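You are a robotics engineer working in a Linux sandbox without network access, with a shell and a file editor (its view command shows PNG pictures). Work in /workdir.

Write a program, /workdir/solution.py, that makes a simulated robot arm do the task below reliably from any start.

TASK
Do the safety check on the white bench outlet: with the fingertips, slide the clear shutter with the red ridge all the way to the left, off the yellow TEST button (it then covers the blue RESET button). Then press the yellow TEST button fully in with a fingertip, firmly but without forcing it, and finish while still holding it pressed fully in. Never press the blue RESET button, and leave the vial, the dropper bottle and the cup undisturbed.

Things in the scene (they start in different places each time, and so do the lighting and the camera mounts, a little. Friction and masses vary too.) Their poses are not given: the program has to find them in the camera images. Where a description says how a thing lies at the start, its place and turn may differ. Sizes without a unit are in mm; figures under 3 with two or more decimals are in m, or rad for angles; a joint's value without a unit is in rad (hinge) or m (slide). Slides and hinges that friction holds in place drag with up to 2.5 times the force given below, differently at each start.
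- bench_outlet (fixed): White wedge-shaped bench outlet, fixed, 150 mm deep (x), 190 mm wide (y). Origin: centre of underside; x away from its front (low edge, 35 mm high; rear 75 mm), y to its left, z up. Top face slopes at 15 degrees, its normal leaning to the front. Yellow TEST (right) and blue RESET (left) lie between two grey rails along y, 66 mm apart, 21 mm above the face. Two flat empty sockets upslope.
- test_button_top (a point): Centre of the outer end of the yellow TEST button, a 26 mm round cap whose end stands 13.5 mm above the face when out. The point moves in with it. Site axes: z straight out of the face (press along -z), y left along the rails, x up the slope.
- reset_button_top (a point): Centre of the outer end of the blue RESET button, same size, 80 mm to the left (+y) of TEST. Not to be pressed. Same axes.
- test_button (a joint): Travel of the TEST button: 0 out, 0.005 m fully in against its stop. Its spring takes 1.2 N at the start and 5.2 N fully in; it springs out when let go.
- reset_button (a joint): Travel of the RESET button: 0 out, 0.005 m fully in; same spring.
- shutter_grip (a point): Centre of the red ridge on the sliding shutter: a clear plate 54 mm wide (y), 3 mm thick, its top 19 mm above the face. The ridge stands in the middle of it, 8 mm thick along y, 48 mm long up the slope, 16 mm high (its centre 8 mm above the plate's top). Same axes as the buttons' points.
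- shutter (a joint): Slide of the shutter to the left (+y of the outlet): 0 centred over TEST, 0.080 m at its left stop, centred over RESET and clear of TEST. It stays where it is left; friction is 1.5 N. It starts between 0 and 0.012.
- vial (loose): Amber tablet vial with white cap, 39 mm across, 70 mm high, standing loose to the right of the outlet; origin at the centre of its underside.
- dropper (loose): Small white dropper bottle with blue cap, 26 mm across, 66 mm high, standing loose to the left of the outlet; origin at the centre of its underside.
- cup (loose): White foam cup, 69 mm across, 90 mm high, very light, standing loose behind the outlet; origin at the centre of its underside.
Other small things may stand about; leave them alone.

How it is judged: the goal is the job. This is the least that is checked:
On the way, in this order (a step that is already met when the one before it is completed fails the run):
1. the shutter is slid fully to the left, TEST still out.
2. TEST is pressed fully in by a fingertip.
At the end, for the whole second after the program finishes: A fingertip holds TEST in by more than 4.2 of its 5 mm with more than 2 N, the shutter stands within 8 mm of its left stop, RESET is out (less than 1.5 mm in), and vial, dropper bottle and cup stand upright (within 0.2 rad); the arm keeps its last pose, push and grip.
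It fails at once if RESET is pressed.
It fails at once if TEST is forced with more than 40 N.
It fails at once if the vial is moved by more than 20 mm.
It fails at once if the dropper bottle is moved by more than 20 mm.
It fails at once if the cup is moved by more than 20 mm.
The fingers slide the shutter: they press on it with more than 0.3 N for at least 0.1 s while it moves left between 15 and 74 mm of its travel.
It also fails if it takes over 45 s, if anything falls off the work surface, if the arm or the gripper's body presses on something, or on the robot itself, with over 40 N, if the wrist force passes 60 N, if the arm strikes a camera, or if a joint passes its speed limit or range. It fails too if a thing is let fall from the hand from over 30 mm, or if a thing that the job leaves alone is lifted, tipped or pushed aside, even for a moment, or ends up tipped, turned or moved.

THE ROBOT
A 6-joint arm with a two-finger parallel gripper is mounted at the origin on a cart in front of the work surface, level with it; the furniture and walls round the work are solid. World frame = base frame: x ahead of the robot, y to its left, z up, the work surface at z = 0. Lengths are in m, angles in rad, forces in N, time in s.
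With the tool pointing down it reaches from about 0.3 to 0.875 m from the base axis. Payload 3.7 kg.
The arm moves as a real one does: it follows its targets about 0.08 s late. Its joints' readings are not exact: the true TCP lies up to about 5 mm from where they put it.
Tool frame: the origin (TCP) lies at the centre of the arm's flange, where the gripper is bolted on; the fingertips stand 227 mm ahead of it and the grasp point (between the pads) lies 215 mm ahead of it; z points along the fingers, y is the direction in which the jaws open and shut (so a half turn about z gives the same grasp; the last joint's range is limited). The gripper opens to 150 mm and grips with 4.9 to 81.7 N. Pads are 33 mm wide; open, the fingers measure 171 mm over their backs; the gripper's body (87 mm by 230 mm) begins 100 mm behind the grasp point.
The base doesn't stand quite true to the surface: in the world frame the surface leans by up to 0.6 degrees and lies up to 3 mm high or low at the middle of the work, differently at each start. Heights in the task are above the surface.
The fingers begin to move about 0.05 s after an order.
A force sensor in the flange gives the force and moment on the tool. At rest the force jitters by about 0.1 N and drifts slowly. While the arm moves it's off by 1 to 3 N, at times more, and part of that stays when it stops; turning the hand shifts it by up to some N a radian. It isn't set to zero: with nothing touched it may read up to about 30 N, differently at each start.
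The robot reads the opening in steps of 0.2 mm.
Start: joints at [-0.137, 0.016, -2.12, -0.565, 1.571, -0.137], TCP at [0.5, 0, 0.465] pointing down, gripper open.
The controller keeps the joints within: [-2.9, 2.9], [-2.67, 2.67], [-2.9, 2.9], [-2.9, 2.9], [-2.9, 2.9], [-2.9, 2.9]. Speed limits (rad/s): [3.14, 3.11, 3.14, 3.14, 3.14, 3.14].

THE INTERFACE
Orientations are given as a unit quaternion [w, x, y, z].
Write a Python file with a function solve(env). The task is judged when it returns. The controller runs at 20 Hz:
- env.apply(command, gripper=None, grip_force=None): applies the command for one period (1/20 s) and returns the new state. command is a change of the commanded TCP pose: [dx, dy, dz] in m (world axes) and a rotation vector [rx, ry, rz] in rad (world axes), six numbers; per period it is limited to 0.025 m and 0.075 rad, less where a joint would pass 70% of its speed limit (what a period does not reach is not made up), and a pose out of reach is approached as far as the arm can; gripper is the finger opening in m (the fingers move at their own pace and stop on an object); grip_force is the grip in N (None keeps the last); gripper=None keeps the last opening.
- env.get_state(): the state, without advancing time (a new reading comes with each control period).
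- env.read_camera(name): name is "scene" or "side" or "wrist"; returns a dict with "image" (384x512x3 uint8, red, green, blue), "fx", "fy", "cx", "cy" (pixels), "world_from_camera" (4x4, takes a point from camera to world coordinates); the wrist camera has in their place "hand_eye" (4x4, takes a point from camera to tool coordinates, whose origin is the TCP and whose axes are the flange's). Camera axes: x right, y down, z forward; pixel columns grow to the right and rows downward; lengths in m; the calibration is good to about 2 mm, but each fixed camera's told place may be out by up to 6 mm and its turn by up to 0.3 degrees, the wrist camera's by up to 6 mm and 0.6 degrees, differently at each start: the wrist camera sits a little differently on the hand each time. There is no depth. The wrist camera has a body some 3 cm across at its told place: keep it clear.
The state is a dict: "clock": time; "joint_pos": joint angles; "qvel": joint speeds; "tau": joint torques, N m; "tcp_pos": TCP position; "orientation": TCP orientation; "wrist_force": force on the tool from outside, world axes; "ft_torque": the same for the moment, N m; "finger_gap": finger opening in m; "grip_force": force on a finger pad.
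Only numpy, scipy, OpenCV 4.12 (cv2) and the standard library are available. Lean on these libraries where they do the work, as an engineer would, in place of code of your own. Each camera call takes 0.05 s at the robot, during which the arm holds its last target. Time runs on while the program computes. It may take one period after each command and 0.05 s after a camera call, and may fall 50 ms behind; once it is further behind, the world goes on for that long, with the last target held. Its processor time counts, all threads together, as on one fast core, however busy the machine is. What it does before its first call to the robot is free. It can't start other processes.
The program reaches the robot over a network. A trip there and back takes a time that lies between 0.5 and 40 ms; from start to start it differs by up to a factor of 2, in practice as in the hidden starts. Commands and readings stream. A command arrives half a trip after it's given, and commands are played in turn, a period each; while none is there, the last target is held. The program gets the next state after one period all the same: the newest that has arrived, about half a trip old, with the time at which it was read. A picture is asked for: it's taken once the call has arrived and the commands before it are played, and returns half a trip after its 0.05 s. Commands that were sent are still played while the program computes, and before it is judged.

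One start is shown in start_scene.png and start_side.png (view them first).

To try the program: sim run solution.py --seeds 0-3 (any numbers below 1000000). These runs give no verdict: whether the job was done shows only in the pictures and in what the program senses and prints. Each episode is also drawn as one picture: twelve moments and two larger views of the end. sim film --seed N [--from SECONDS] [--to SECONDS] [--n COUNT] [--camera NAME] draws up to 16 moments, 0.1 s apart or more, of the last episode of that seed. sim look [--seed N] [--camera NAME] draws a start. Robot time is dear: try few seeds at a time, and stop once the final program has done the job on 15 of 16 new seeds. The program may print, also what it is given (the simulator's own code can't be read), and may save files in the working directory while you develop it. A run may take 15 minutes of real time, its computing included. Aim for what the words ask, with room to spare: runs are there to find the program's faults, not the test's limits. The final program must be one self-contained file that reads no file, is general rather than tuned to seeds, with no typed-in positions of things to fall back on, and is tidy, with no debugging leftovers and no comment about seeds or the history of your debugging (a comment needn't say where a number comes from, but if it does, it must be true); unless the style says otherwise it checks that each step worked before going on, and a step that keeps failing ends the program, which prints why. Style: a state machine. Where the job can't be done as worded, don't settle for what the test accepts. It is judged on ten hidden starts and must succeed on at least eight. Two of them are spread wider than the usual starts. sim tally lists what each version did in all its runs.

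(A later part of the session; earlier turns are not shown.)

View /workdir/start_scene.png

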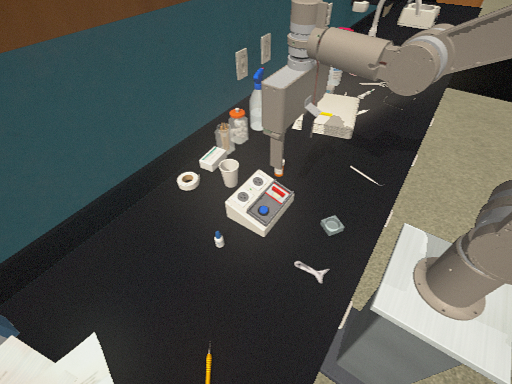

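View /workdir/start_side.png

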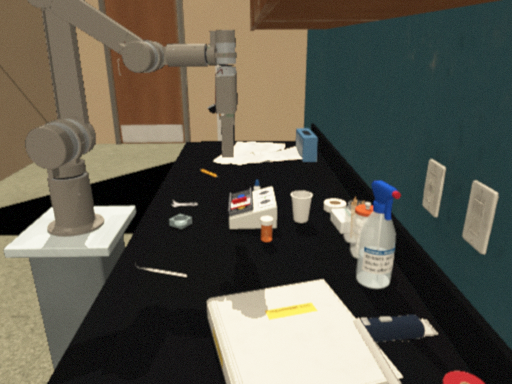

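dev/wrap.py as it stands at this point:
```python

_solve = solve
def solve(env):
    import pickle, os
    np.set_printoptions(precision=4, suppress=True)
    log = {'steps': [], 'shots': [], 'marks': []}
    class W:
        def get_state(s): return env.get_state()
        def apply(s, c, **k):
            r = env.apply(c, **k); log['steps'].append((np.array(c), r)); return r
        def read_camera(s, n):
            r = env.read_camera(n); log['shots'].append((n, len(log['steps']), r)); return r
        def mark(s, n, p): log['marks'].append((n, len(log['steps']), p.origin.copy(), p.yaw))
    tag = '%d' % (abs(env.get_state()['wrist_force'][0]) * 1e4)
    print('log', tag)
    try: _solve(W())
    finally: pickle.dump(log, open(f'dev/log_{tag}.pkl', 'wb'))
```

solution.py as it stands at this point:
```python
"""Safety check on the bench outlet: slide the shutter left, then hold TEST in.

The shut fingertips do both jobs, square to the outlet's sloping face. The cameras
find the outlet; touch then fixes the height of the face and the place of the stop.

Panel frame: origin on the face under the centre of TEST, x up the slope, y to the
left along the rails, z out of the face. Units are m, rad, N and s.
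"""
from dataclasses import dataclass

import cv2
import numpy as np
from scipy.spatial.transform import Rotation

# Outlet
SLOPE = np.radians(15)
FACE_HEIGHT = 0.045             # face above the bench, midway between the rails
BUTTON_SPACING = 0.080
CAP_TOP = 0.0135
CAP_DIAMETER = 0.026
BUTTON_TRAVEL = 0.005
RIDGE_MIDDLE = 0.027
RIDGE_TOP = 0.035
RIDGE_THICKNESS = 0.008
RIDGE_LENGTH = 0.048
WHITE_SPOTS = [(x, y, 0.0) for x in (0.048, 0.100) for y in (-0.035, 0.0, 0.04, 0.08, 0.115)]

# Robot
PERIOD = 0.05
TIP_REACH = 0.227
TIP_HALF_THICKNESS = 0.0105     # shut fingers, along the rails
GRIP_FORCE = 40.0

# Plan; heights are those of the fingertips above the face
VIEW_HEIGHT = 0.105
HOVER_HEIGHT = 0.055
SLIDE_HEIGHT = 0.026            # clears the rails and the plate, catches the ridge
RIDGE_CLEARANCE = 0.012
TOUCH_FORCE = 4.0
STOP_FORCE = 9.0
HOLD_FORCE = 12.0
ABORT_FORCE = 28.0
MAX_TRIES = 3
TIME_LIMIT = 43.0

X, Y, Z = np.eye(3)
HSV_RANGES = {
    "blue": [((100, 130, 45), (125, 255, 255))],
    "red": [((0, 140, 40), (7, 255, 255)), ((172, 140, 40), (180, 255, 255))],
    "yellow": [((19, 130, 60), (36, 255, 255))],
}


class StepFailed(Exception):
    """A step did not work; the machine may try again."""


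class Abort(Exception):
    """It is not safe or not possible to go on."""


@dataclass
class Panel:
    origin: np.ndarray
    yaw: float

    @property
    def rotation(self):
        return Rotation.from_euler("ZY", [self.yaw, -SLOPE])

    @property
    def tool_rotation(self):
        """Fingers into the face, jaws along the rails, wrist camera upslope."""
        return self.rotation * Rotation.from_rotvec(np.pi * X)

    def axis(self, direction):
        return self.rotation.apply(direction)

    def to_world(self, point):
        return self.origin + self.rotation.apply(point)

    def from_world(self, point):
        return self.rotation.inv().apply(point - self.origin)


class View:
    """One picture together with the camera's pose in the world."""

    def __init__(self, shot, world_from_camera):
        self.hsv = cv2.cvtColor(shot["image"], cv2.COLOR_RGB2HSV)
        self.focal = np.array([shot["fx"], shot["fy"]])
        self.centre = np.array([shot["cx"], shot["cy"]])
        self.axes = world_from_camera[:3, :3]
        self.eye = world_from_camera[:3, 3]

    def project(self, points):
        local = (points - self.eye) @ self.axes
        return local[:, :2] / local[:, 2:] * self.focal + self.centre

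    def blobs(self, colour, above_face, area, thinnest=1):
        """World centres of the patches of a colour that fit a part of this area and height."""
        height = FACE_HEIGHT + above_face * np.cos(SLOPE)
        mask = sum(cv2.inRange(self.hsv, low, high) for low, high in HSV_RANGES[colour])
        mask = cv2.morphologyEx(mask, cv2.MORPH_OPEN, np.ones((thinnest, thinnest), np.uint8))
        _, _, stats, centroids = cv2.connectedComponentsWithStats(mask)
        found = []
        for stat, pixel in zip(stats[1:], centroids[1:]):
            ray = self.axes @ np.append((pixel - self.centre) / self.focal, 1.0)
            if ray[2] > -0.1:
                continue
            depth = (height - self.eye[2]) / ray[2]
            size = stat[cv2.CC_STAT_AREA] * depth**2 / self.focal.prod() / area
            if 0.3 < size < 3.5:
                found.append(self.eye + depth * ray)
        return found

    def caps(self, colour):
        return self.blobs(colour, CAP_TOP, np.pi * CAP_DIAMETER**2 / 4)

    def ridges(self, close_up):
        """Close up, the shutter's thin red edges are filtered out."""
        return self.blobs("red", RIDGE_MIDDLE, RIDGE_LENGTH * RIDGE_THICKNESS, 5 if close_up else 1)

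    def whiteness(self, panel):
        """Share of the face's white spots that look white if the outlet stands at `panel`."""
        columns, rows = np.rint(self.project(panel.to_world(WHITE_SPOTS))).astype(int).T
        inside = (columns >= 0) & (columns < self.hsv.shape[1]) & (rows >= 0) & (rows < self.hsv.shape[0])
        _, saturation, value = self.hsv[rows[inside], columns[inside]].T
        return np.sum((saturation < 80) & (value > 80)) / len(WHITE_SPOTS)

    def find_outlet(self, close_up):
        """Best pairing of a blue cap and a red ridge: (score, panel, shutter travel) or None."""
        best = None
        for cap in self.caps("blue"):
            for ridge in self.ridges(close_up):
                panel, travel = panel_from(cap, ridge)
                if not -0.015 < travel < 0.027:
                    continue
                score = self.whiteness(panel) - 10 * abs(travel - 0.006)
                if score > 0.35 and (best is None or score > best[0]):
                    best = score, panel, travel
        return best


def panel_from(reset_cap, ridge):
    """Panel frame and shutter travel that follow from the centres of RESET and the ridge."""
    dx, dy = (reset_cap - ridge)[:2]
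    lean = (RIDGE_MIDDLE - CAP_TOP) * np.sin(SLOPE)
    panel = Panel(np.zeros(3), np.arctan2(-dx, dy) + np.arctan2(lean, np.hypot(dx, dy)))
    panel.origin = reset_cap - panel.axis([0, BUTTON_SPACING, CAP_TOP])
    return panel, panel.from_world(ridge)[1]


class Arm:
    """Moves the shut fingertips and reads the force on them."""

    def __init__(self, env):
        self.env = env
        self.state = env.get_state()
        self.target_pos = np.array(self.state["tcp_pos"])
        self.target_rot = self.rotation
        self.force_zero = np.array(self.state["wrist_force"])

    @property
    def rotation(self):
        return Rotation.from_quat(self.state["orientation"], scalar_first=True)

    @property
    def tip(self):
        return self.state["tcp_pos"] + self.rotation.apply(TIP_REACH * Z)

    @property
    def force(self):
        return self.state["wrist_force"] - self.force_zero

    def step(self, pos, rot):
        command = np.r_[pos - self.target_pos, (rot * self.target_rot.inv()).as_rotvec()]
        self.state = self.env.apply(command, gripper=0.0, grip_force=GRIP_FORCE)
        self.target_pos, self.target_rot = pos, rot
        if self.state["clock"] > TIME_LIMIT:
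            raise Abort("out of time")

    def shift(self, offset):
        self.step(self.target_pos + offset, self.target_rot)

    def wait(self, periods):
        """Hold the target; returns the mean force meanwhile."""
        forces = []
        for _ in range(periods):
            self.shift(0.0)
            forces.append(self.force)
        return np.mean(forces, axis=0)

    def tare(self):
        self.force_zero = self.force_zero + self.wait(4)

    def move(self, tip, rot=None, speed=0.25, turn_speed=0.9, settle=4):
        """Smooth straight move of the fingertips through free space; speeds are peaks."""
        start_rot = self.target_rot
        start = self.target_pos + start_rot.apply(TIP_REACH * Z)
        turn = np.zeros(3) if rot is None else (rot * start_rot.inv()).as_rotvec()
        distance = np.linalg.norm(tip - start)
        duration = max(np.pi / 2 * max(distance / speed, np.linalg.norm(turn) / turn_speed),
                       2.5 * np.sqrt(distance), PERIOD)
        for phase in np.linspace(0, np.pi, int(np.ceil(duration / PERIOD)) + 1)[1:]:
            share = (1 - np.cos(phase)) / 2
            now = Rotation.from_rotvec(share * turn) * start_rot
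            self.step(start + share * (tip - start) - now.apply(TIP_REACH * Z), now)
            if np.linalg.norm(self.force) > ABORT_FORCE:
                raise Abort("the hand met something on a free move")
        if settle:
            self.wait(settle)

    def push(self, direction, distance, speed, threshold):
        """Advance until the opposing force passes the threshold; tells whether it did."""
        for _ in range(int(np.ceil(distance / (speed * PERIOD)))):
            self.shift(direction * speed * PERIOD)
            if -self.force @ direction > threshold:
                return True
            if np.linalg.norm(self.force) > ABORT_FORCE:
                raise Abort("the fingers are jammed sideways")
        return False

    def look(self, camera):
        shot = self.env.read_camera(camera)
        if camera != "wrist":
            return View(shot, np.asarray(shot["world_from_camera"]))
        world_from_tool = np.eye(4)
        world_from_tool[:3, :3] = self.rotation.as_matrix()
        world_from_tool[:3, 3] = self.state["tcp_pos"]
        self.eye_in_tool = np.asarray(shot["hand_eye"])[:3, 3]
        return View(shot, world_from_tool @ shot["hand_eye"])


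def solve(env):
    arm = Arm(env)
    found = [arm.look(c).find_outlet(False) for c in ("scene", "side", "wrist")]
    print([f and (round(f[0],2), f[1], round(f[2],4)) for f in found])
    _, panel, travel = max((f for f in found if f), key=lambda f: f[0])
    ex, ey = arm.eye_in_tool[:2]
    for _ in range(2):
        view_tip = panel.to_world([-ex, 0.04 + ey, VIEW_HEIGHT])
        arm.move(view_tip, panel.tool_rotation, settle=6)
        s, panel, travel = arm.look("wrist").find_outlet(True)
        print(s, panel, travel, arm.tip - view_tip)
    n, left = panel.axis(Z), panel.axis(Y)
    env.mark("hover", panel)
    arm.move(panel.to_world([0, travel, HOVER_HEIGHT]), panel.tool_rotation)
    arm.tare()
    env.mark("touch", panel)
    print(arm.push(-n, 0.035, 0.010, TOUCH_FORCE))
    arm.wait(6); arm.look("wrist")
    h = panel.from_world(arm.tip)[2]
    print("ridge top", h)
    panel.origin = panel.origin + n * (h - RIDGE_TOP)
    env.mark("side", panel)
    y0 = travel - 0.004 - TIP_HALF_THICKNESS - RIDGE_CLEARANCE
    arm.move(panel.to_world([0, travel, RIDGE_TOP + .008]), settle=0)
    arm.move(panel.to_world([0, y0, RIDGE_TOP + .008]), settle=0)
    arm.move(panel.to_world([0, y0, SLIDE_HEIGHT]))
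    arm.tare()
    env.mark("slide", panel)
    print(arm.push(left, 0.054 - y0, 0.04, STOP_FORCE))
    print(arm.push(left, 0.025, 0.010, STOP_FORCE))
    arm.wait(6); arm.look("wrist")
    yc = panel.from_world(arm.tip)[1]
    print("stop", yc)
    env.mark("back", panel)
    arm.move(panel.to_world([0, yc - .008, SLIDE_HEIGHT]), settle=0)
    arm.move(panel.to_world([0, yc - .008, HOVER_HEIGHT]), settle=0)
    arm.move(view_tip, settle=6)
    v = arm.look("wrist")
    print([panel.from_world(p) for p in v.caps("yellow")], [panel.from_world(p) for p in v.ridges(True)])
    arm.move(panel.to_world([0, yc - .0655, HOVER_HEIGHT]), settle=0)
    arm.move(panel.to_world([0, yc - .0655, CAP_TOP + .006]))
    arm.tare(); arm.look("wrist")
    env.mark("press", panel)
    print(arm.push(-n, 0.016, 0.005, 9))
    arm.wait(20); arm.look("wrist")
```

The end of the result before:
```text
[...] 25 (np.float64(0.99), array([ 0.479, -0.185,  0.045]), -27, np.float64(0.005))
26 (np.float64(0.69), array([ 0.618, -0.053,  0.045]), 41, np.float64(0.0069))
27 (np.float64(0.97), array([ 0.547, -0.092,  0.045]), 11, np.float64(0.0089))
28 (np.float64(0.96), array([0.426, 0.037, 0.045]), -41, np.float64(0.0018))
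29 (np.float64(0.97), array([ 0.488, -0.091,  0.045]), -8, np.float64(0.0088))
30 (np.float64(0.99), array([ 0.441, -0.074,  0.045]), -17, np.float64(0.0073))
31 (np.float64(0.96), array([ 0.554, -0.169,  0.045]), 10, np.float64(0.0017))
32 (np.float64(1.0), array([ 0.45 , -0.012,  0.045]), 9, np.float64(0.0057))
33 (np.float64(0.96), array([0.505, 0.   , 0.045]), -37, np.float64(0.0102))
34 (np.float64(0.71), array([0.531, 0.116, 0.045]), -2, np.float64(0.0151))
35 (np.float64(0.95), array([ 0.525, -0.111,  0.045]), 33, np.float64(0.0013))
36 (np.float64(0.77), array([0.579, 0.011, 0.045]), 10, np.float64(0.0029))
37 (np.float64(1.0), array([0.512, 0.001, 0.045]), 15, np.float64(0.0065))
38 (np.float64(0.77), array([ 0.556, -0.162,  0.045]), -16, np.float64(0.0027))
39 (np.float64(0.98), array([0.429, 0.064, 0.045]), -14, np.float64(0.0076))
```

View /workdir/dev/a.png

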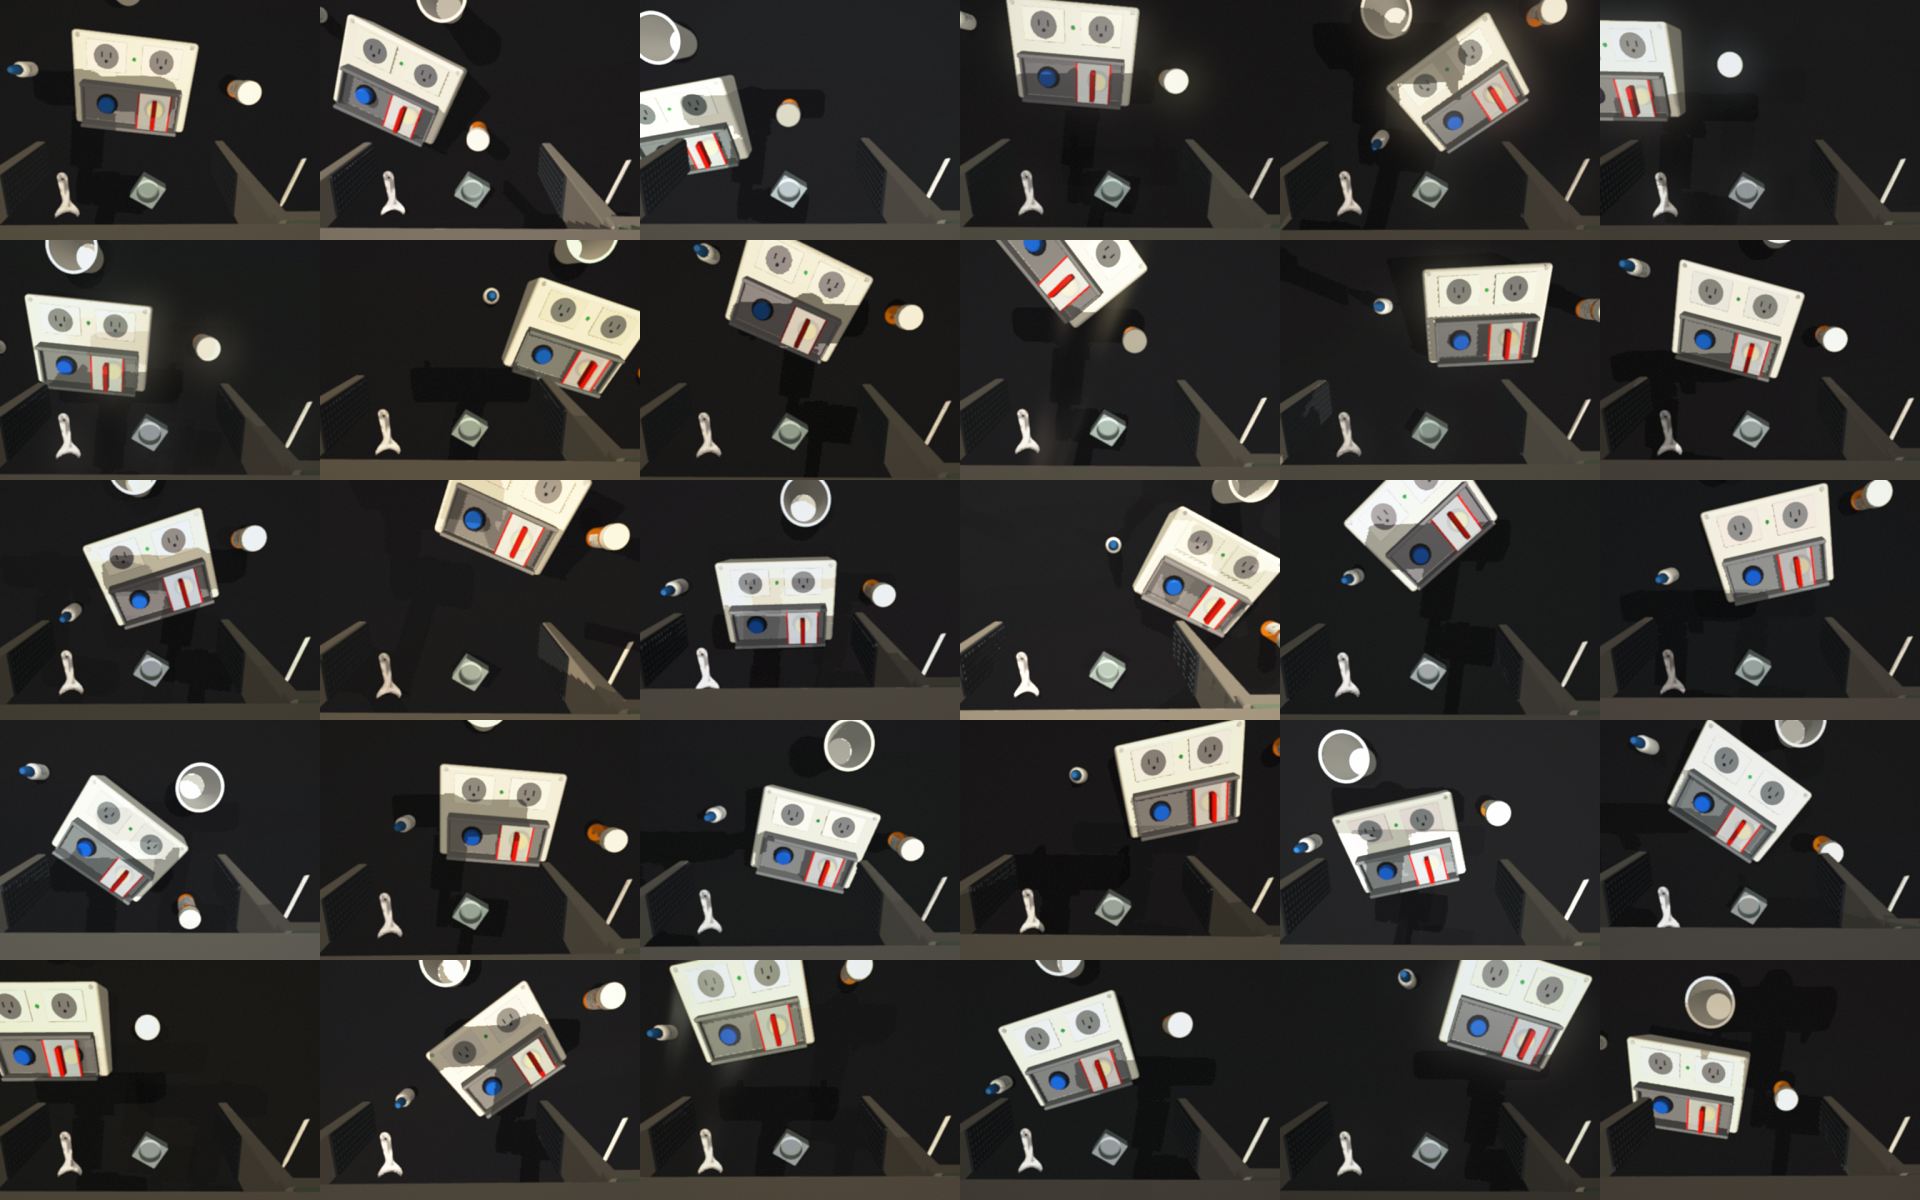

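```bash
cd /workdir; cat > dev/kin.py <<'E'
import pickle,glob,numpy as np
from scipy.spatial.transform import Rotation as R
from scipy.optimize import least_squares
np.set_printoptions(precision=3,suppress=True)
S=[s for f in glob.glob('dev/log_*.pkl') for c,s in pickle.load(open(f,'rb'))['steps'][::4]]
Q=np.array([s['joint_pos'] for s in S]);P=np.array([s['tcp_pos'] for s in S]);O=R.from_quat([s['orientation'] for s in S],scalar_first=True)
print(Q.min(0),Q.max(0))
import itertools
def chain(q,ax):
    Rs=[R.identity()]
    for a,v in zip(ax,q): Rs.append(Rs[-1]*R.from_rotvec(np.array(a,float)*v))
    return Rs
E3=[s*e for e in np.eye(3) for s in (1,-1)]
best=[]
for s2,s3,s4 in itertools.product((1,-1),repeat=3):
  for a5 in E3:
    for a6 in E3:
        ax=[(0,0,1),(0,s2,0),(0,s3,0),(0,s4,0),a5,a6]
        idx=[0,8,40,60,len(Q)-1]
        D=[chain(Q[i],ax)[-1].inv()*O[i] for i in idx]
        best.append((max((d*D[0].inv()).magnitude() for d in D),ax,D[0]))
best.sort(key=lambda b:b[0]);e,ax,D=best[0];print(e,ax)
A=np.vstack([np.hstack([r.as_matrix() for r in chain(q,ax)]) for q in Q])
x=np.linalg.lstsq(A,P.ravel(),rcond=1e-4)[0];print(x.reshape(-1,3),abs(A@x-P.ravel()).max())
def fk(q):
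    c=chain(q,ax);return np.hstack([r.as_matrix() for r in c])@x,c[-1]*D
import sys;sys.path.insert(0,'.')
from solution import Panel
for tx,ty,yaw in [(.43,0,0),(.40,0,0),(.37,0,0),(.40,0,1),(.4,0,-1),(.68,.2,-1),(.68,-.25,1)]:
  p=Panel(np.array([tx,ty,.045]),yaw)
  for tip in ([-.04,.062,.105],[0,0,.008]):
    t=p.to_world(tip)-p.tool_rotation.apply([0,0,.227])
    r=least_squares(lambda q:np.r_[fk(q)[0]-t,(fk(q)[1]*p.tool_rotation.inv()).as_rotvec()],Q[0]);print(tx,ty,yaw,t,r.x,round(r.cost,6))
E
python3 dev/kin.py
```

```text
[-0.412 -0.027 -2.864 -1.92   1.387 -0.214] [ 0.283  0.677 -2.12  -0.564  1.628  0.76 ]
5.9529077749218605e-16 [(0, 0, 1), (0, 1, 0), (0, -1, 0), (0, 1, 0), array([0., 0., 1.]), array([-0., -1., -0.])]
[[-0.     0.     0.137]
 [-0.     0.017  0.137]
 [ 0.     0.017  0.416]
 [-0.     0.017  0.327]
 [-0.     0.017  0.106]
 [ 0.    -0.025  0.106]
 [-0.    -0.025 -0.   ]] 7.216449660063518e-16
0.43 0 0 [0.305 0.062 0.355] [-0.021  0.281 -2.951 -1.922  1.576 -0.021] 0.0
0.43 0 0 [0.369 0.    0.272] [-0.193  2.393 -3.452 -4.53   1.62  -0.186] 0.0
0.4 0 0 [0.275 0.062 0.355] [-0.024  0.895 -3.212 -2.798  1.577 -0.023] 0.0
0.4 0 0 [0.339 0.    0.272] [-0.211  2.229 -3.335 -4.249  1.625 -0.204] 0.0
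0.37 0 0 [0.245 0.062 0.355] [-0.023  0.333 -3.142 -2.163  1.577 -0.022] 5.4e-05
0.37 0 0 [0.309 0.    0.272] [-0.228  1.669 -3.142 -3.496  1.629 -0.22 ] 1.6e-05
0.4 0 1 [ 0.281 -0.071  0.355] [-0.533 -0.282 -2.839 -0.996  1.832 -1.532] 0.0
0.4 0 1 [ 0.367 -0.051  0.272] [-0.358  0.562 -2.81  -1.858  1.827 -1.351] 0.0
0.4 0 -1 [0.385 0.138 0.355] [ 0.207  0.154 -2.595 -1.273  1.326  1.196] 0.0
0.4 0 -1 [0.367 0.051 0.272] [-0.017  0.695 -2.814 -2.085  1.354  0.967] 0.0
0.68 0.2 -1 [0.665 0.338 0.355] [ 0.396  0.704 -1.516 -0.696  1.313  1.39 ] 0.0
0.68 0.2 -1 [0.647 0.251 0.272] [ 0.29   0.771 -1.763 -1.037  1.319  1.28 ] 0.0
0.68 -0.25 1 [ 0.561 -0.321  0.355] [-0.646  0.499 -1.86  -0.768  1.832 -1.649] 0.0
0.68 -0.25 1 [ 0.647 -0.301  0.272] [-0.549  0.772 -1.686 -0.893  1.833 -1.549] 0.0
```

```bash
cd /workdir; cat > solution.py <<'E'
"""Safety check on the bench outlet: slide the shutter left, then hold TEST in.

The shut fingertips do both jobs. The cameras find the outlet; touch then fixes the
height of its face and the place of the shutter's stop, which locate TEST.

Panel frame: origin on the face under the centre of TEST, x up the slope, y to the
left along the rails, z out of the face. Units are m, rad, N and s.
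"""
from collections import Counter
from dataclasses import dataclass
from enum import Enum, auto

import cv2
import numpy as np
from scipy.spatial.transform import Rotation

X, Y, Z = np.eye(3)

# Outlet
SLOPE = np.radians(15)
FACE_HEIGHT = 0.045             # face above the bench, midway between the rails
BUTTON_SPACING = 0.080          # also the shutter's full travel
CAP_TOP = 0.0135
CAP_DIAMETER = 0.026
BUTTON_TRAVEL = 0.005
RIDGE_MIDDLE = 0.027
RIDGE_TOP = 0.035
RIDGE_THICKNESS = 0.008
RIDGE_LENGTH = 0.048
WHITE_SPOTS = [(x, y, 0.0) for x in (0.048, 0.100) for y in (-0.035, 0.0, 0.04, 0.08, 0.115)]
HSV_RANGES = {
    "blue": [((100, 120, 40), (125, 255, 255))],
    "red": [((0, 140, 40), (7, 255, 255)), ((172, 140, 40), (180, 255, 255))],
    "yellow": [((19, 120, 45), (36, 255, 255))],
}

# Robot; the link lengths are fitted to its joint and TCP readings
PERIOD = 0.05
TIP_REACH = 0.227
TIP_HALF_WIDTH = 0.0165
TIP_HALF_THICKNESS = 0.0105     # of the shut fingers
SHOULDER_HEIGHT = 0.274
SHOULDER_OFFSET = 0.068
WRIST_LINK = 0.212
FLANGE_LINK = 0.050
MIN_ELBOW_SPAN = 0.170          # shoulder to joint 4; the elbow's limit comes at 0.126

# Fingertip places in the panel frame
VIEW_POINTS = [(-0.040, 0.060, 0.105), (-0.070, 0.020, 0.125), (-0.040, 0.110, 0.125)]
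HOVER_HEIGHT = 0.055
SLIDE_HEIGHT = 0.026            # clears the rails and the plate, catches the ridge
PUSH_OFFSET = RIDGE_THICKNESS / 2 + TIP_HALF_THICKNESS
SIGHT_MARGIN = 0.013            # how far the cameras may misplace the outlet

# Contacts are stiff, about 28 N/mm, so they are approached slowly
TOUCH_SPEED = 0.0035
FORCE_GAIN = 7e-6               # m per period for each N of error
GRIP_FORCE = 40.0
TOUCH_FORCE = 3.5
STOP_FORCE = 9.0
HOLD_FORCE = 12.0
ABORT_FORCE = 30.0

SEARCH_SHIFTS = [0.0, 0.15, -0.15]
MAX_FAILURES = 3
TIME_LIMIT = 43.5


class StepFailed(Exception):
    """A step did not work; it may be tried again."""


class Abort(Exception):
    """It is not safe or not possible to go on."""


@dataclass
class Panel:
    origin: np.ndarray
    yaw: float

    @property
    def rotation(self):
        return Rotation.from_euler("ZY", [self.yaw, -SLOPE])

    def axis(self, direction):
        return self.rotation.apply(direction)

    def to_world(self, point):
        return self.origin + self.rotation.apply(point)

    def from_world(self, point):
        return self.rotation.inv().apply(point - self.origin)

    def hand(self, lean):
        """Jaws along the rails; lean 0 is square to the face and lean SLOPE is upright."""
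        return self.rotation * Rotation.from_euler("YX", [lean, np.pi])

    def least_lean(self, points):
        """The smallest lean that leaves the elbow room with the fingertips at these points."""
        for lean in np.linspace(0, SLOPE, 11):
            if min(elbow_span(tip, self.hand(lean)) for tip in self.to_world(points)) > MIN_ELBOW_SPAN:
                break
        return lean


@dataclass
class Sighting:
    panel: Panel
    travel: float               # of the shutter
    score: float


def elbow_span(tip, hand):
    """Distance from the shoulder to joint 4, in the plane of the arm."""
    fingers = hand.apply(Z)
    wrist = tip - (TIP_REACH + FLANGE_LINK) * fingers
    radius = np.linalg.norm(wrist[:2])
    pitch = np.arctan2(fingers[:2] @ wrist[:2] / radius, -fingers[2])
    return np.hypot(np.sqrt(radius**2 - SHOULDER_OFFSET**2) - WRIST_LINK * np.cos(pitch),
                    wrist[2] - WRIST_LINK * np.sin(pitch) - SHOULDER_HEIGHT)


def panel_from(reset_cap, ridge):
    """The panel frame that follows from the centres of RESET and of the ridge."""
    dx, dy = (reset_cap - ridge)[:2]
    overhang = (RIDGE_MIDDLE - CAP_TOP) * np.sin(SLOPE)
    panel = Panel(np.zeros(3), np.arctan2(-dx, dy) + np.arctan2(overhang, np.hypot(dx, dy)))
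    panel.origin = reset_cap - panel.axis([0, BUTTON_SPACING, CAP_TOP])
    return panel


class View:
    """One picture together with the camera's pose in the world."""

    def __init__(self, shot, world_from_camera):
        self.hsv = cv2.cvtColor(shot["image"], cv2.COLOR_RGB2HSV)
        self.focal = np.array([shot["fx"], shot["fy"]])
        self.centre = np.array([shot["cx"], shot["cy"]])
        self.axes = world_from_camera[:3, :3]
        self.eye = world_from_camera[:3, 3]

    def blobs(self, colour, above_face, area, least_pixels=1):
        """World centres of the patches of a colour that fit a part of this height and area."""
        height = FACE_HEIGHT + above_face * np.cos(SLOPE)
        mask = sum(cv2.inRange(self.hsv, low, high) for low, high in HSV_RANGES[colour])
        mask = cv2.morphologyEx(mask, cv2.MORPH_OPEN, np.ones((least_pixels, least_pixels), np.uint8))
        _, _, stats, centroids = cv2.connectedComponentsWithStats(mask)
        found = []
        for pixels, centroid in zip(stats[1:, cv2.CC_STAT_AREA], centroids[1:]):
            ray = self.axes @ np.append((centroid - self.centre) / self.focal, 1.0)
            if ray[2] > -0.1:
                continue
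            depth = (height - self.eye[2]) / ray[2]
            if 0.4 < pixels * depth**2 / self.focal.prod() / area < 3.5:
                found.append(self.eye + depth * ray)
        return found

    def caps(self, colour):
        return self.blobs(colour, CAP_TOP, np.pi * CAP_DIAMETER**2 / 4)

    def ridges(self, close_up):
        """Close up, the shutter's thin red edges are filtered out."""
        return self.blobs("red", RIDGE_MIDDLE, RIDGE_LENGTH * RIDGE_THICKNESS, 5 if close_up else 1)

    def whiteness(self, panel):
        """Share of the face's white spots that look white if the outlet stands at `panel`."""
        local = (panel.to_world(WHITE_SPOTS) - self.eye) @ self.axes
        pixels = np.rint(local[:, :2] / local[:, 2:] * self.focal + self.centre).astype(int)
        columns, rows = pixels[np.all((pixels >= 0) & (pixels < self.hsv.shape[1::-1]), axis=1)].T
        _, saturation, value = self.hsv[rows, columns].T
        return np.sum((saturation < 90) & (value > 70)) / max(len(rows), len(WHITE_SPOTS) / 2)

    def sightings(self, close_up):
        """Pairs of a blue cap and a red ridge that lie as on the outlet with its shutter shut."""
        found = []
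        ridges = self.ridges(close_up)
        for cap in self.caps("blue"):
            for ridge in ridges:
                if 0.053 < np.linalg.norm((cap - ridge)[:2]) < 0.095:
                    panel = panel_from(cap, ridge)
                    travel = panel.from_world(ridge)[1]
                    score = self.whiteness(panel) - 15 * abs(travel - 0.006)
                    if score > 0.45:
                        found.append(Sighting(panel, travel, score))
        return found


class Arm:
    """Moves the shut fingertips, and reads the force on them and the cameras."""

    def __init__(self, env):
        self.env = env
        self.state = env.get_state()
        self.force_zero = np.array(self.state["wrist_force"])
        self.sync()

    @property
    def hand(self):
        return Rotation.from_quat(self.state["orientation"], scalar_first=True)

    @property
    def tip(self):
        return self.state["tcp_pos"] + self.hand.apply(TIP_REACH * Z)

    @property
    def force(self):
        return self.state["wrist_force"] - self.force_zero

    def sync(self):
        """Take the pose at rest as the commanded one."""
        self.target_tcp, self.target_hand = np.array(self.state["tcp_pos"]), self.hand

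    def step(self, tcp, hand):
        command = np.r_[tcp - self.target_tcp, (hand * self.target_hand.inv()).as_rotvec()]
        self.state = self.env.apply(command, gripper=0.0, grip_force=GRIP_FORCE)
        self.target_tcp, self.target_hand = tcp, hand
        if self.state["clock"] > TIME_LIMIT:
            raise Abort("out of time")
        if np.linalg.norm(self.force) > ABORT_FORCE:
            self.env.apply(np.r_[0.002 * self.force / np.linalg.norm(self.force), 0, 0, 0])
            raise Abort(f"unexpected force of {np.linalg.norm(self.force):.0f} N on the hand")

    def shift(self, offset):
        self.step(self.target_tcp + offset, self.target_hand)

    def wait(self, periods):
        """Hold the target; returns the mean force meanwhile."""
        forces = []
        for _ in range(periods):
            self.shift(0.0)
            forces.append(self.force)
        return np.mean(forces, axis=0)

    def tare(self):
        self.force_zero = self.force_zero + self.wait(4)

    def glide(self, tip, hand, speed=0.22, turn_speed=0.9):
        """Smooth straight move of the fingertips through free space; the speeds are peaks."""
        start_hand = self.target_hand
        start = self.target_tcp + start_hand.apply(TIP_REACH * Z)
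        turn = (hand * start_hand.inv()).as_rotvec()
        distance = np.linalg.norm(tip - start)
        duration = max(np.pi / 2 * distance / speed, np.pi / 2 * np.linalg.norm(turn) / turn_speed,
                       3 * np.sqrt(distance), PERIOD)
        for phase in np.linspace(0, np.pi, int(np.ceil(duration / PERIOD)) + 1)[1:]:
            share = (1 - np.cos(phase)) / 2
            now = Rotation.from_rotvec(share * turn) * start_hand
            self.step(start + share * (tip - start) - now.apply(TIP_REACH * Z), now)

    def reach(self, tip, hand):
        """Glide, settle and check the arrival; motion the controller cut short is made up."""
        for _ in range(2):
            self.glide(tip, hand)
            self.wait(5)
            if np.linalg.norm(self.tip - tip) < 0.003 and (hand * self.hand.inv()).magnitude() < 0.02:
                return
            self.wait(4)
            self.sync()
        raise StepFailed("the arm does not reach its target")

    def push(self, direction, distance, speed, threshold):
        """Advance until the opposing force passes the threshold; tells whether it did."""
        for _ in range(int(np.ceil(distance / (speed * PERIOD)))):
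            self.shift(direction * speed * PERIOD)
            if -self.force @ direction > threshold:
                return True
        return False

    def regulate(self, direction, force, periods):
        """Bring the push along a direction to the given force."""
        for _ in range(periods):
            self.shift(direction * FORCE_GAIN * (force + self.force @ direction))

    def look(self, camera):
        shot = self.env.read_camera(camera)
        if camera != "wrist":
            return View(shot, np.asarray(shot["world_from_camera"]))
        world_from_tool = np.eye(4)
        world_from_tool[:3, :3] = self.hand.as_matrix()
        world_from_tool[:3, 3] = self.state["tcp_pos"]
        return View(shot, world_from_tool @ shot["hand_eye"])


class State(Enum):
    SEARCH = auto()
    INSPECT = auto()
    TOUCH_RIDGE = auto()
    SLIDE = auto()
    CHECK_SHUTTER = auto()
    PRESS = auto()
    DONE = auto()


class SafetyCheck:
    """The state machine: each state's method checks its own result and returns the next state."""

    def __init__(self, env):
        self.arm = Arm(env)
        self.home = self.arm.tip, self.arm.hand
        self.failures = Counter()
        self.seen = None            # the panel frame by sight
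        self.sight_line = None      # from the wrist camera to the outlet
        self.panel = None           # the panel frame, refined by touch
        self.lean = 0.0             # of the hand while it works
        self.travel = 0.0           # of the shutter, as last seen
        self.test_xy = np.zeros(2)  # TEST in the refined frame

    def run(self):
        steps = {  # state: (its method, the state to go to if it fails)
            State.SEARCH: (self.search, State.SEARCH),
            State.INSPECT: (self.inspect, State.SEARCH),
            State.TOUCH_RIDGE: (self.touch_ridge, State.INSPECT),
            State.SLIDE: (self.slide, State.CHECK_SHUTTER),
            State.CHECK_SHUTTER: (self.check_shutter, State.CHECK_SHUTTER),
            State.PRESS: (self.press, State.CHECK_SHUTTER),
        }
        state = State.SEARCH
        while state is not State.DONE:
            method, fallback = steps[state]
            try:
                try:
                    state = method()
                except StepFailed as failure:
                    self.lift_off()
                    self.count_failure(state, failure)
                    state = fallback
            except Abort as reason:
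                print(f"Stopped in {state.name}: {reason}")
                return

    def count_failure(self, state, reason):
        print(f"{state.name} failed: {reason}")
        self.failures[state] += 1
        if self.failures[state] >= MAX_FAILURES:
            raise Abort(f"{state.name} failed {MAX_FAILURES} times")

    def pose(self, x, y, z):
        """The working pose with the fingertips' middle at x, y and their lowest edge at height z."""
        return self.panel.to_world([x, y, z + self.edge_drop()]), self.panel.hand(self.lean)

    def edge_drop(self):
        return TIP_HALF_WIDTH * np.sin(self.lean)

    def tip_place(self):
        """Where the fingertips are, in the terms of `pose`."""
        return self.panel.from_world(self.arm.tip) - self.edge_drop() * Z

    def lift_off(self):
        """Raise the fingertips clear of the outlet, if they are down on it."""
        if self.panel is not None:
            x, y, z = self.tip_place()
            if z < HOVER_HEIGHT - 0.003:
                self.arm.glide(*self.pose(x, y, HOVER_HEIGHT))

    def close_view(self, attempt):
        """A wrist picture of the rails; each attempt looks from another place."""
        point = VIEW_POINTS[attempt % len(VIEW_POINTS)]
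        self.arm.reach(self.seen.to_world(point), self.seen.hand(self.seen.least_lean([point])))
        return self.arm.look("wrist")

    def search(self):
        """Find the outlet roughly; later attempts move the arm aside for another view."""
        attempt = self.failures[State.SEARCH] + self.failures[State.INSPECT]
        if attempt:
            tip, hand = self.home
            self.arm.reach(tip + SEARCH_SHIFTS[attempt % len(SEARCH_SHIFTS)] * Y, hand)
        for camera in ("wrist", "scene", "side"):
            found = self.arm.look(camera).sightings(close_up=False)
            if found:
                self.seen = max(found, key=lambda sighting: sighting.score).panel
                return State.INSPECT
        raise StepFailed("no camera sees the outlet")

    def inspect(self):
        """Measure the outlet from close by; two views must agree if the rough place was off."""
        for attempt in range(len(VIEW_POINTS)):
            view = self.close_view(attempt)
            found = view.sightings(close_up=True)
            if not found:
                continue
            best = max(found, key=lambda sighting: sighting.score)
            moved = np.linalg.norm(best.panel.origin - self.seen.origin)
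            self.seen, self.travel = best.panel, best.travel
            if moved < 0.025:
                self.sight_line = self.seen.origin - view.eye
                return State.TOUCH_RIDGE
        raise StepFailed("the close view does not show the outlet where it was expected")

    def touch_ridge(self):
        """Feel for the top of the ridge to learn the true height of the face."""
        self.panel = Panel(self.seen.origin, self.seen.yaw)
        self.lean = self.panel.least_lean([(0, y, z) for y in (-0.03, 0.07) for z in (0.02, HOVER_HEIGHT)])
        normal = self.panel.axis(Z)
        self.arm.glide(*self.pose(0, self.travel, HOVER_HEIGHT))
        self.arm.reach(*self.pose(0, self.travel, RIDGE_TOP + SIGHT_MARGIN - 0.002))
        self.arm.tare()
        if not self.arm.push(-normal, 2 * SIGHT_MARGIN - 0.002, TOUCH_SPEED, TOUCH_FORCE):
            raise StepFailed("the fingertips did not meet the ridge")
        self.arm.regulate(-normal, TOUCH_FORCE + 2, 4)
        if self.arm.wait(2) @ normal < TOUCH_FORCE:
            raise StepFailed("the touch on the ridge was not solid")
        rise = self.tip_place()[2] - RIDGE_TOP
        self.panel.origin = self.seen.origin + rise * self.sight_line / (self.sight_line @ normal)
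        self.arm.glide(*self.pose(0, self.travel, RIDGE_TOP + 0.008))
        return State.SLIDE

    def slide(self):
        """Go down to the right of the ridge and push it left until the stop is felt."""
        left = self.panel.axis(Y)
        start = self.travel - PUSH_OFFSET - SIGHT_MARGIN
        stop = BUTTON_SPACING - PUSH_OFFSET
        self.arm.glide(*self.pose(0, start, max(self.tip_place()[2], RIDGE_TOP + 0.008)))
        self.arm.reach(*self.pose(0, start, RIDGE_TOP + 0.004))
        self.arm.tare()
        if self.arm.push(-self.panel.axis(Z), RIDGE_TOP + 0.004 - SLIDE_HEIGHT, 0.010, STOP_FORCE / 2):
            raise StepFailed("the way down beside the ridge is blocked")
        stopped = (self.arm.push(left, stop - SIGHT_MARGIN - start, 0.035, STOP_FORCE)
                   or self.arm.push(left, 2 * SIGHT_MARGIN, 0.006, STOP_FORCE))
        self.arm.wait(3)
        reached = self.tip_place()[1]
        self.arm.glide(*self.pose(0, reached - 0.005, SLIDE_HEIGHT))
        if not stopped or abs(reached - stop) > SIGHT_MARGIN:
            raise StepFailed("the shutter's stop was not felt where it should be")
        self.test_xy[1] = reached - stop
        self.lift_off()
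        return State.CHECK_SHUTTER

    def check_shutter(self):
        """See that the ridge stands over RESET and that TEST lies open."""
        view = self.close_view(self.failures[State.CHECK_SHUTTER])
        ridges = [self.seen.from_world(ridge) for ridge in view.ridges(close_up=True)]
        travels = [y for x, y, _ in ridges if abs(x) < 0.010 and -0.010 < y < BUTTON_SPACING + 0.010]
        if len(travels) != 1:
            raise StepFailed("the ridge is not seen between the rails")
        self.travel = travels[0]
        if self.travel < BUTTON_SPACING - 0.004:
            self.count_failure(State.SLIDE, f"the shutter stands at {1000 * self.travel:.0f} mm")
            return State.SLIDE
        caps = [self.seen.from_world(cap) for cap in view.caps("yellow")]
        caps = [cap for cap in caps if np.linalg.norm(cap[:2]) < 0.008]
        if not caps:
            raise StepFailed("TEST is not seen uncovered")
        self.test_xy[0] = caps[0][0]
        return State.PRESS

    def press(self):
        """Press TEST to its stop, settle at the holding force, and check depth and force."""
        normal = self.panel.axis(Z)
        # A leaning hand is set back, so that its low edge comes down on the cap.
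        x, y = self.test_xy - [self.edge_drop(), 0]
        self.arm.glide(*self.pose(x, y, HOVER_HEIGHT))
        self.arm.reach(*self.pose(x, y, CAP_TOP + 0.003))
        self.arm.tare()
        if not self.arm.push(-normal, BUTTON_TRAVEL + 0.007, TOUCH_SPEED, 7.5):
            raise StepFailed("the fingertips did not meet the stop of TEST")
        self.arm.regulate(-normal, HOLD_FORCE, 20)
        force = self.arm.wait(8) @ normal
        depth = CAP_TOP - self.tip_place()[2]
        if abs(depth - BUTTON_TRAVEL) > 0.002 or abs(force - HOLD_FORCE) > 3:
            raise StepFailed(f"holding {force:.1f} N at a depth of {1000 * depth:.1f} mm")
        print(f"Shutter at {1000 * self.travel:.0f} mm; holding TEST {1000 * depth:.1f} mm in with {force:.1f} N")
        return State.DONE


def solve(env):
    SafetyCheck(env).run()
E
cat > dev/wrap.py <<'E'

def solve(env):
    import pickle
    np.set_printoptions(precision=4, suppress=True)
    log = {'steps': [], 'shots': [], 'marks': []}
    class W:
        def get_state(s): return env.get_state()
        def apply(s, c, **k):
            r = env.apply(c, **k); log['steps'].append((np.array(c), r)); return r
        def read_camera(s, n):
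            r = env.read_camera(n); log['shots'].append((n, len(log['steps']), r)); return r
    tag = '%d' % (abs(env.get_state()['wrist_force'][0]) * 1e4)
    print('log', tag)
    w = W(); m = SafetyCheck(w)
    def wrap(n):
        f = getattr(m, n)
        def g():
            log['marks'].append((n, len(log['steps'])))
            return f()
        setattr(m, n, g)
    for n in 'search inspect touch_ridge slide check_shutter press'.split(): wrap(n)
    try:
        m.run()
        w.read_camera('wrist')
        Q = np.array([s['joint_pos'] for c, s in log['steps']])
        print('seen', m.seen, 'corr', (m.panel.origin - m.seen.origin)*1e3, 'lean', np.degrees(m.lean), 'test', m.test_xy*1e3, 'q3', Q[:,2].min())
        print([(n, round(log['steps'][min(i,len(Q)-1)][1]['clock'],1)) for n,i in log['marks']])
        log['panel'] = (m.panel.origin, m.panel.yaw, m.lean)
    finally: pickle.dump(log, open(f'dev/log_{tag}.pkl', 'wb'))
E
cat >> dev/kin.py <<'E'
from solution import elbow_span
print('span check')
for q,pp,o in list(zip(Q,P,O))[::12]: print(round(np.sqrt(.416**2+.327**2+2*.416*.327*np.cos(q[2])),4), round(elbow_span(pp+o.apply([0,0,.227]),o),4))
for tx in (.36,.38,.40,.42,.44,.46,.48,.5):
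    p=Panel(np.array([tx,0,.045]),0.);V=[(-.04,.06,.105)];Wk=[(0, y, z) for y in (-0.03, 0.07) for z in (0.02, .055)]
    print(tx,[(round(np.degrees(l:=p.least_lean(k)),1),round(min(elbow_span(t,p.hand(l)) for t in p.to_world(k)),3)) for k in (V,Wk)], p.hand(np.radians(15)).apply([0,0,1]))
E
sed -i 's/p.tool_rotation/p.hand(0)/g' dev/kin.py; python3 dev/kin.py | sed -n '/span check/,$p'; rm dev/log_*
```

```text
span check
0.3713 0.372
0.1355 0.1363
0.221 0.2216
0.3041 0.3057
0.2619 0.2622
0.2638 0.2637
0.2585 0.2582
0.3018 0.3015
0.2408 0.2425
0.261 0.2606
0.2626 0.2619
0.36 [(np.float64(15.0), np.float64(0.161)), (np.float64(15.0), np.float64(0.153))] [ 0. -0. -1.]
0.38 [(np.float64(15.0), np.float64(0.172)), (np.float64(15.0), np.float64(0.172))] [ 0. -0. -1.]
0.4 [(np.float64(13.5), np.float64(0.175)), (np.float64(12.0), np.float64(0.173))] [ 0. -0. -1.]
0.42 [(np.float64(10.5), np.float64(0.171)), (np.float64(9.0), np.float64(0.176))] [ 0. -0. -1.]
0.44 [(np.float64(9.0), np.float64(0.176)), (np.float64(4.5), np.float64(0.172))] [ 0. -0. -1.]
0.46 [(np.float64(6.0), np.float64(0.174)), (np.float64(1.5), np.float64(0.176))] [ 0. -0. -1.]
0.48 [(np.float64(3.0), np.float64(0.173)), (np.float64(0.0), np.float64(0.188))] [ 0. -0. -1.]
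0.5 [(np.float64(0.0), np.float64(0.173)), (np.float64(0.0), np.float64(0.208))] [ 0. -0. -1.]
```

```bash
cd /workdir; cat solution.py dev/wrap.py > dev/run.py; sim run dev/run.py --seeds 12,19,24,39
```

```text
seed 12: ran (24.53 s)
  peaks (forces smoothed over 0.04 s; joint_speed as a share of its limit): {'wrist_N': 16.5, 'joint_speed': 0.27}
  printed:
    log 24091
    Shutter at 81 mm; holding TEST 5.0 mm in with 15.0 N
    seen Panel(origin=array([0.4437, 0.1277, 0.045 ]), yaw=np.float64(0.17007874888487)) corr [ 0.09   -0.1129 -1.0494] lean 1.5 test [ 0.9339 -1.1639] q3 -2.7431211190147327
    [('search', 0.2), ('inspect', 0.2), ('touch_ridge', 2.3), ('slide', 8.2), ('check_shutter', 16.2), ('press', 17.3)]
seed 19: ran (24.02 s)
  peaks (forces smoothed over 0.04 s; joint_speed as a share of its limit): {'wrist_N': 16.69, 'joint_speed': 0.37}
  printed:
    log 20876
    Shutter at 81 mm; holding TEST 5.0 mm in with 11.7 N
    seen Panel(origin=array([0.6069, 0.0502, 0.045 ]), yaw=np.float64(-0.9209828908648378)) corr [-0.0109 -0.1781 -1.0613] lean 0.0 test [ 0.7088 -2.1828] q3 -2.2272508530633837
    [('search', 0.1), ('inspect', 0.1), ('touch_ridge', 2.1), ('slide', 8.1), ('check_shutter', 15.6), ('press', 16.7)]
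seed 24: ran (23.06 s)
  peaks (forces smoothed over 0.04 s; joint_speed as a share of its limit): {'wrist_N': 14.31, 'joint_speed': 0.34}
  printed:
    log 3072
    Shutter at 81 mm; holding TEST 5.6 mm in with 13.9 N
    seen Panel(origin=array([ 0.4468, -0.0304,  0.045 ]), yaw=np.float64(0.014366681273965603)) corr [-0.0021  0.0112  0.0931] lean 3.0 test [ 1.0451 -4.9043] q3 -2.759110370577429
    [('search', 0.1), ('inspect', 0.1), ('touch_ridge', 1.6), ('slide', 7.2), ('check_shutter', 14.5), ('press', 15.6)]
seed 39: ran (24.42 s)
  peaks (forces smoothed over 0.04 s; joint_speed as a share of its limit): {'wrist_N': 18.11, 'joint_speed': 0.32}
  printed:
    log 51463
    Shutter at 81 mm; holding TEST 6.0 mm in with 14.5 N
    seen Panel(origin=array([0.4327, 0.0627, 0.045 ]), yaw=np.float64(-0.1737546309974821)) corr [ 0.0103 -0.0242 -0.17  ] lean 7.499999999999999 test [0.2929 2.7567] q3 -2.7462412591554566
    [('search', 0.1), ('inspect', 0.1), ('touch_ridge', 1.9), ('slide', 7.5), ('check_shutter', 15.9), ('press', 17.0)]
seed 12 drawn, picture: /workdir/pics/film_8_12.png
seed 19 drawn, picture: /workdir/pics/film_8_19.png
seed 24 drawn, picture: /workdir/pics/film_8_24.png
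seed 39 drawn, picture: /workdir/pics/film_8_39.png
4 run
```

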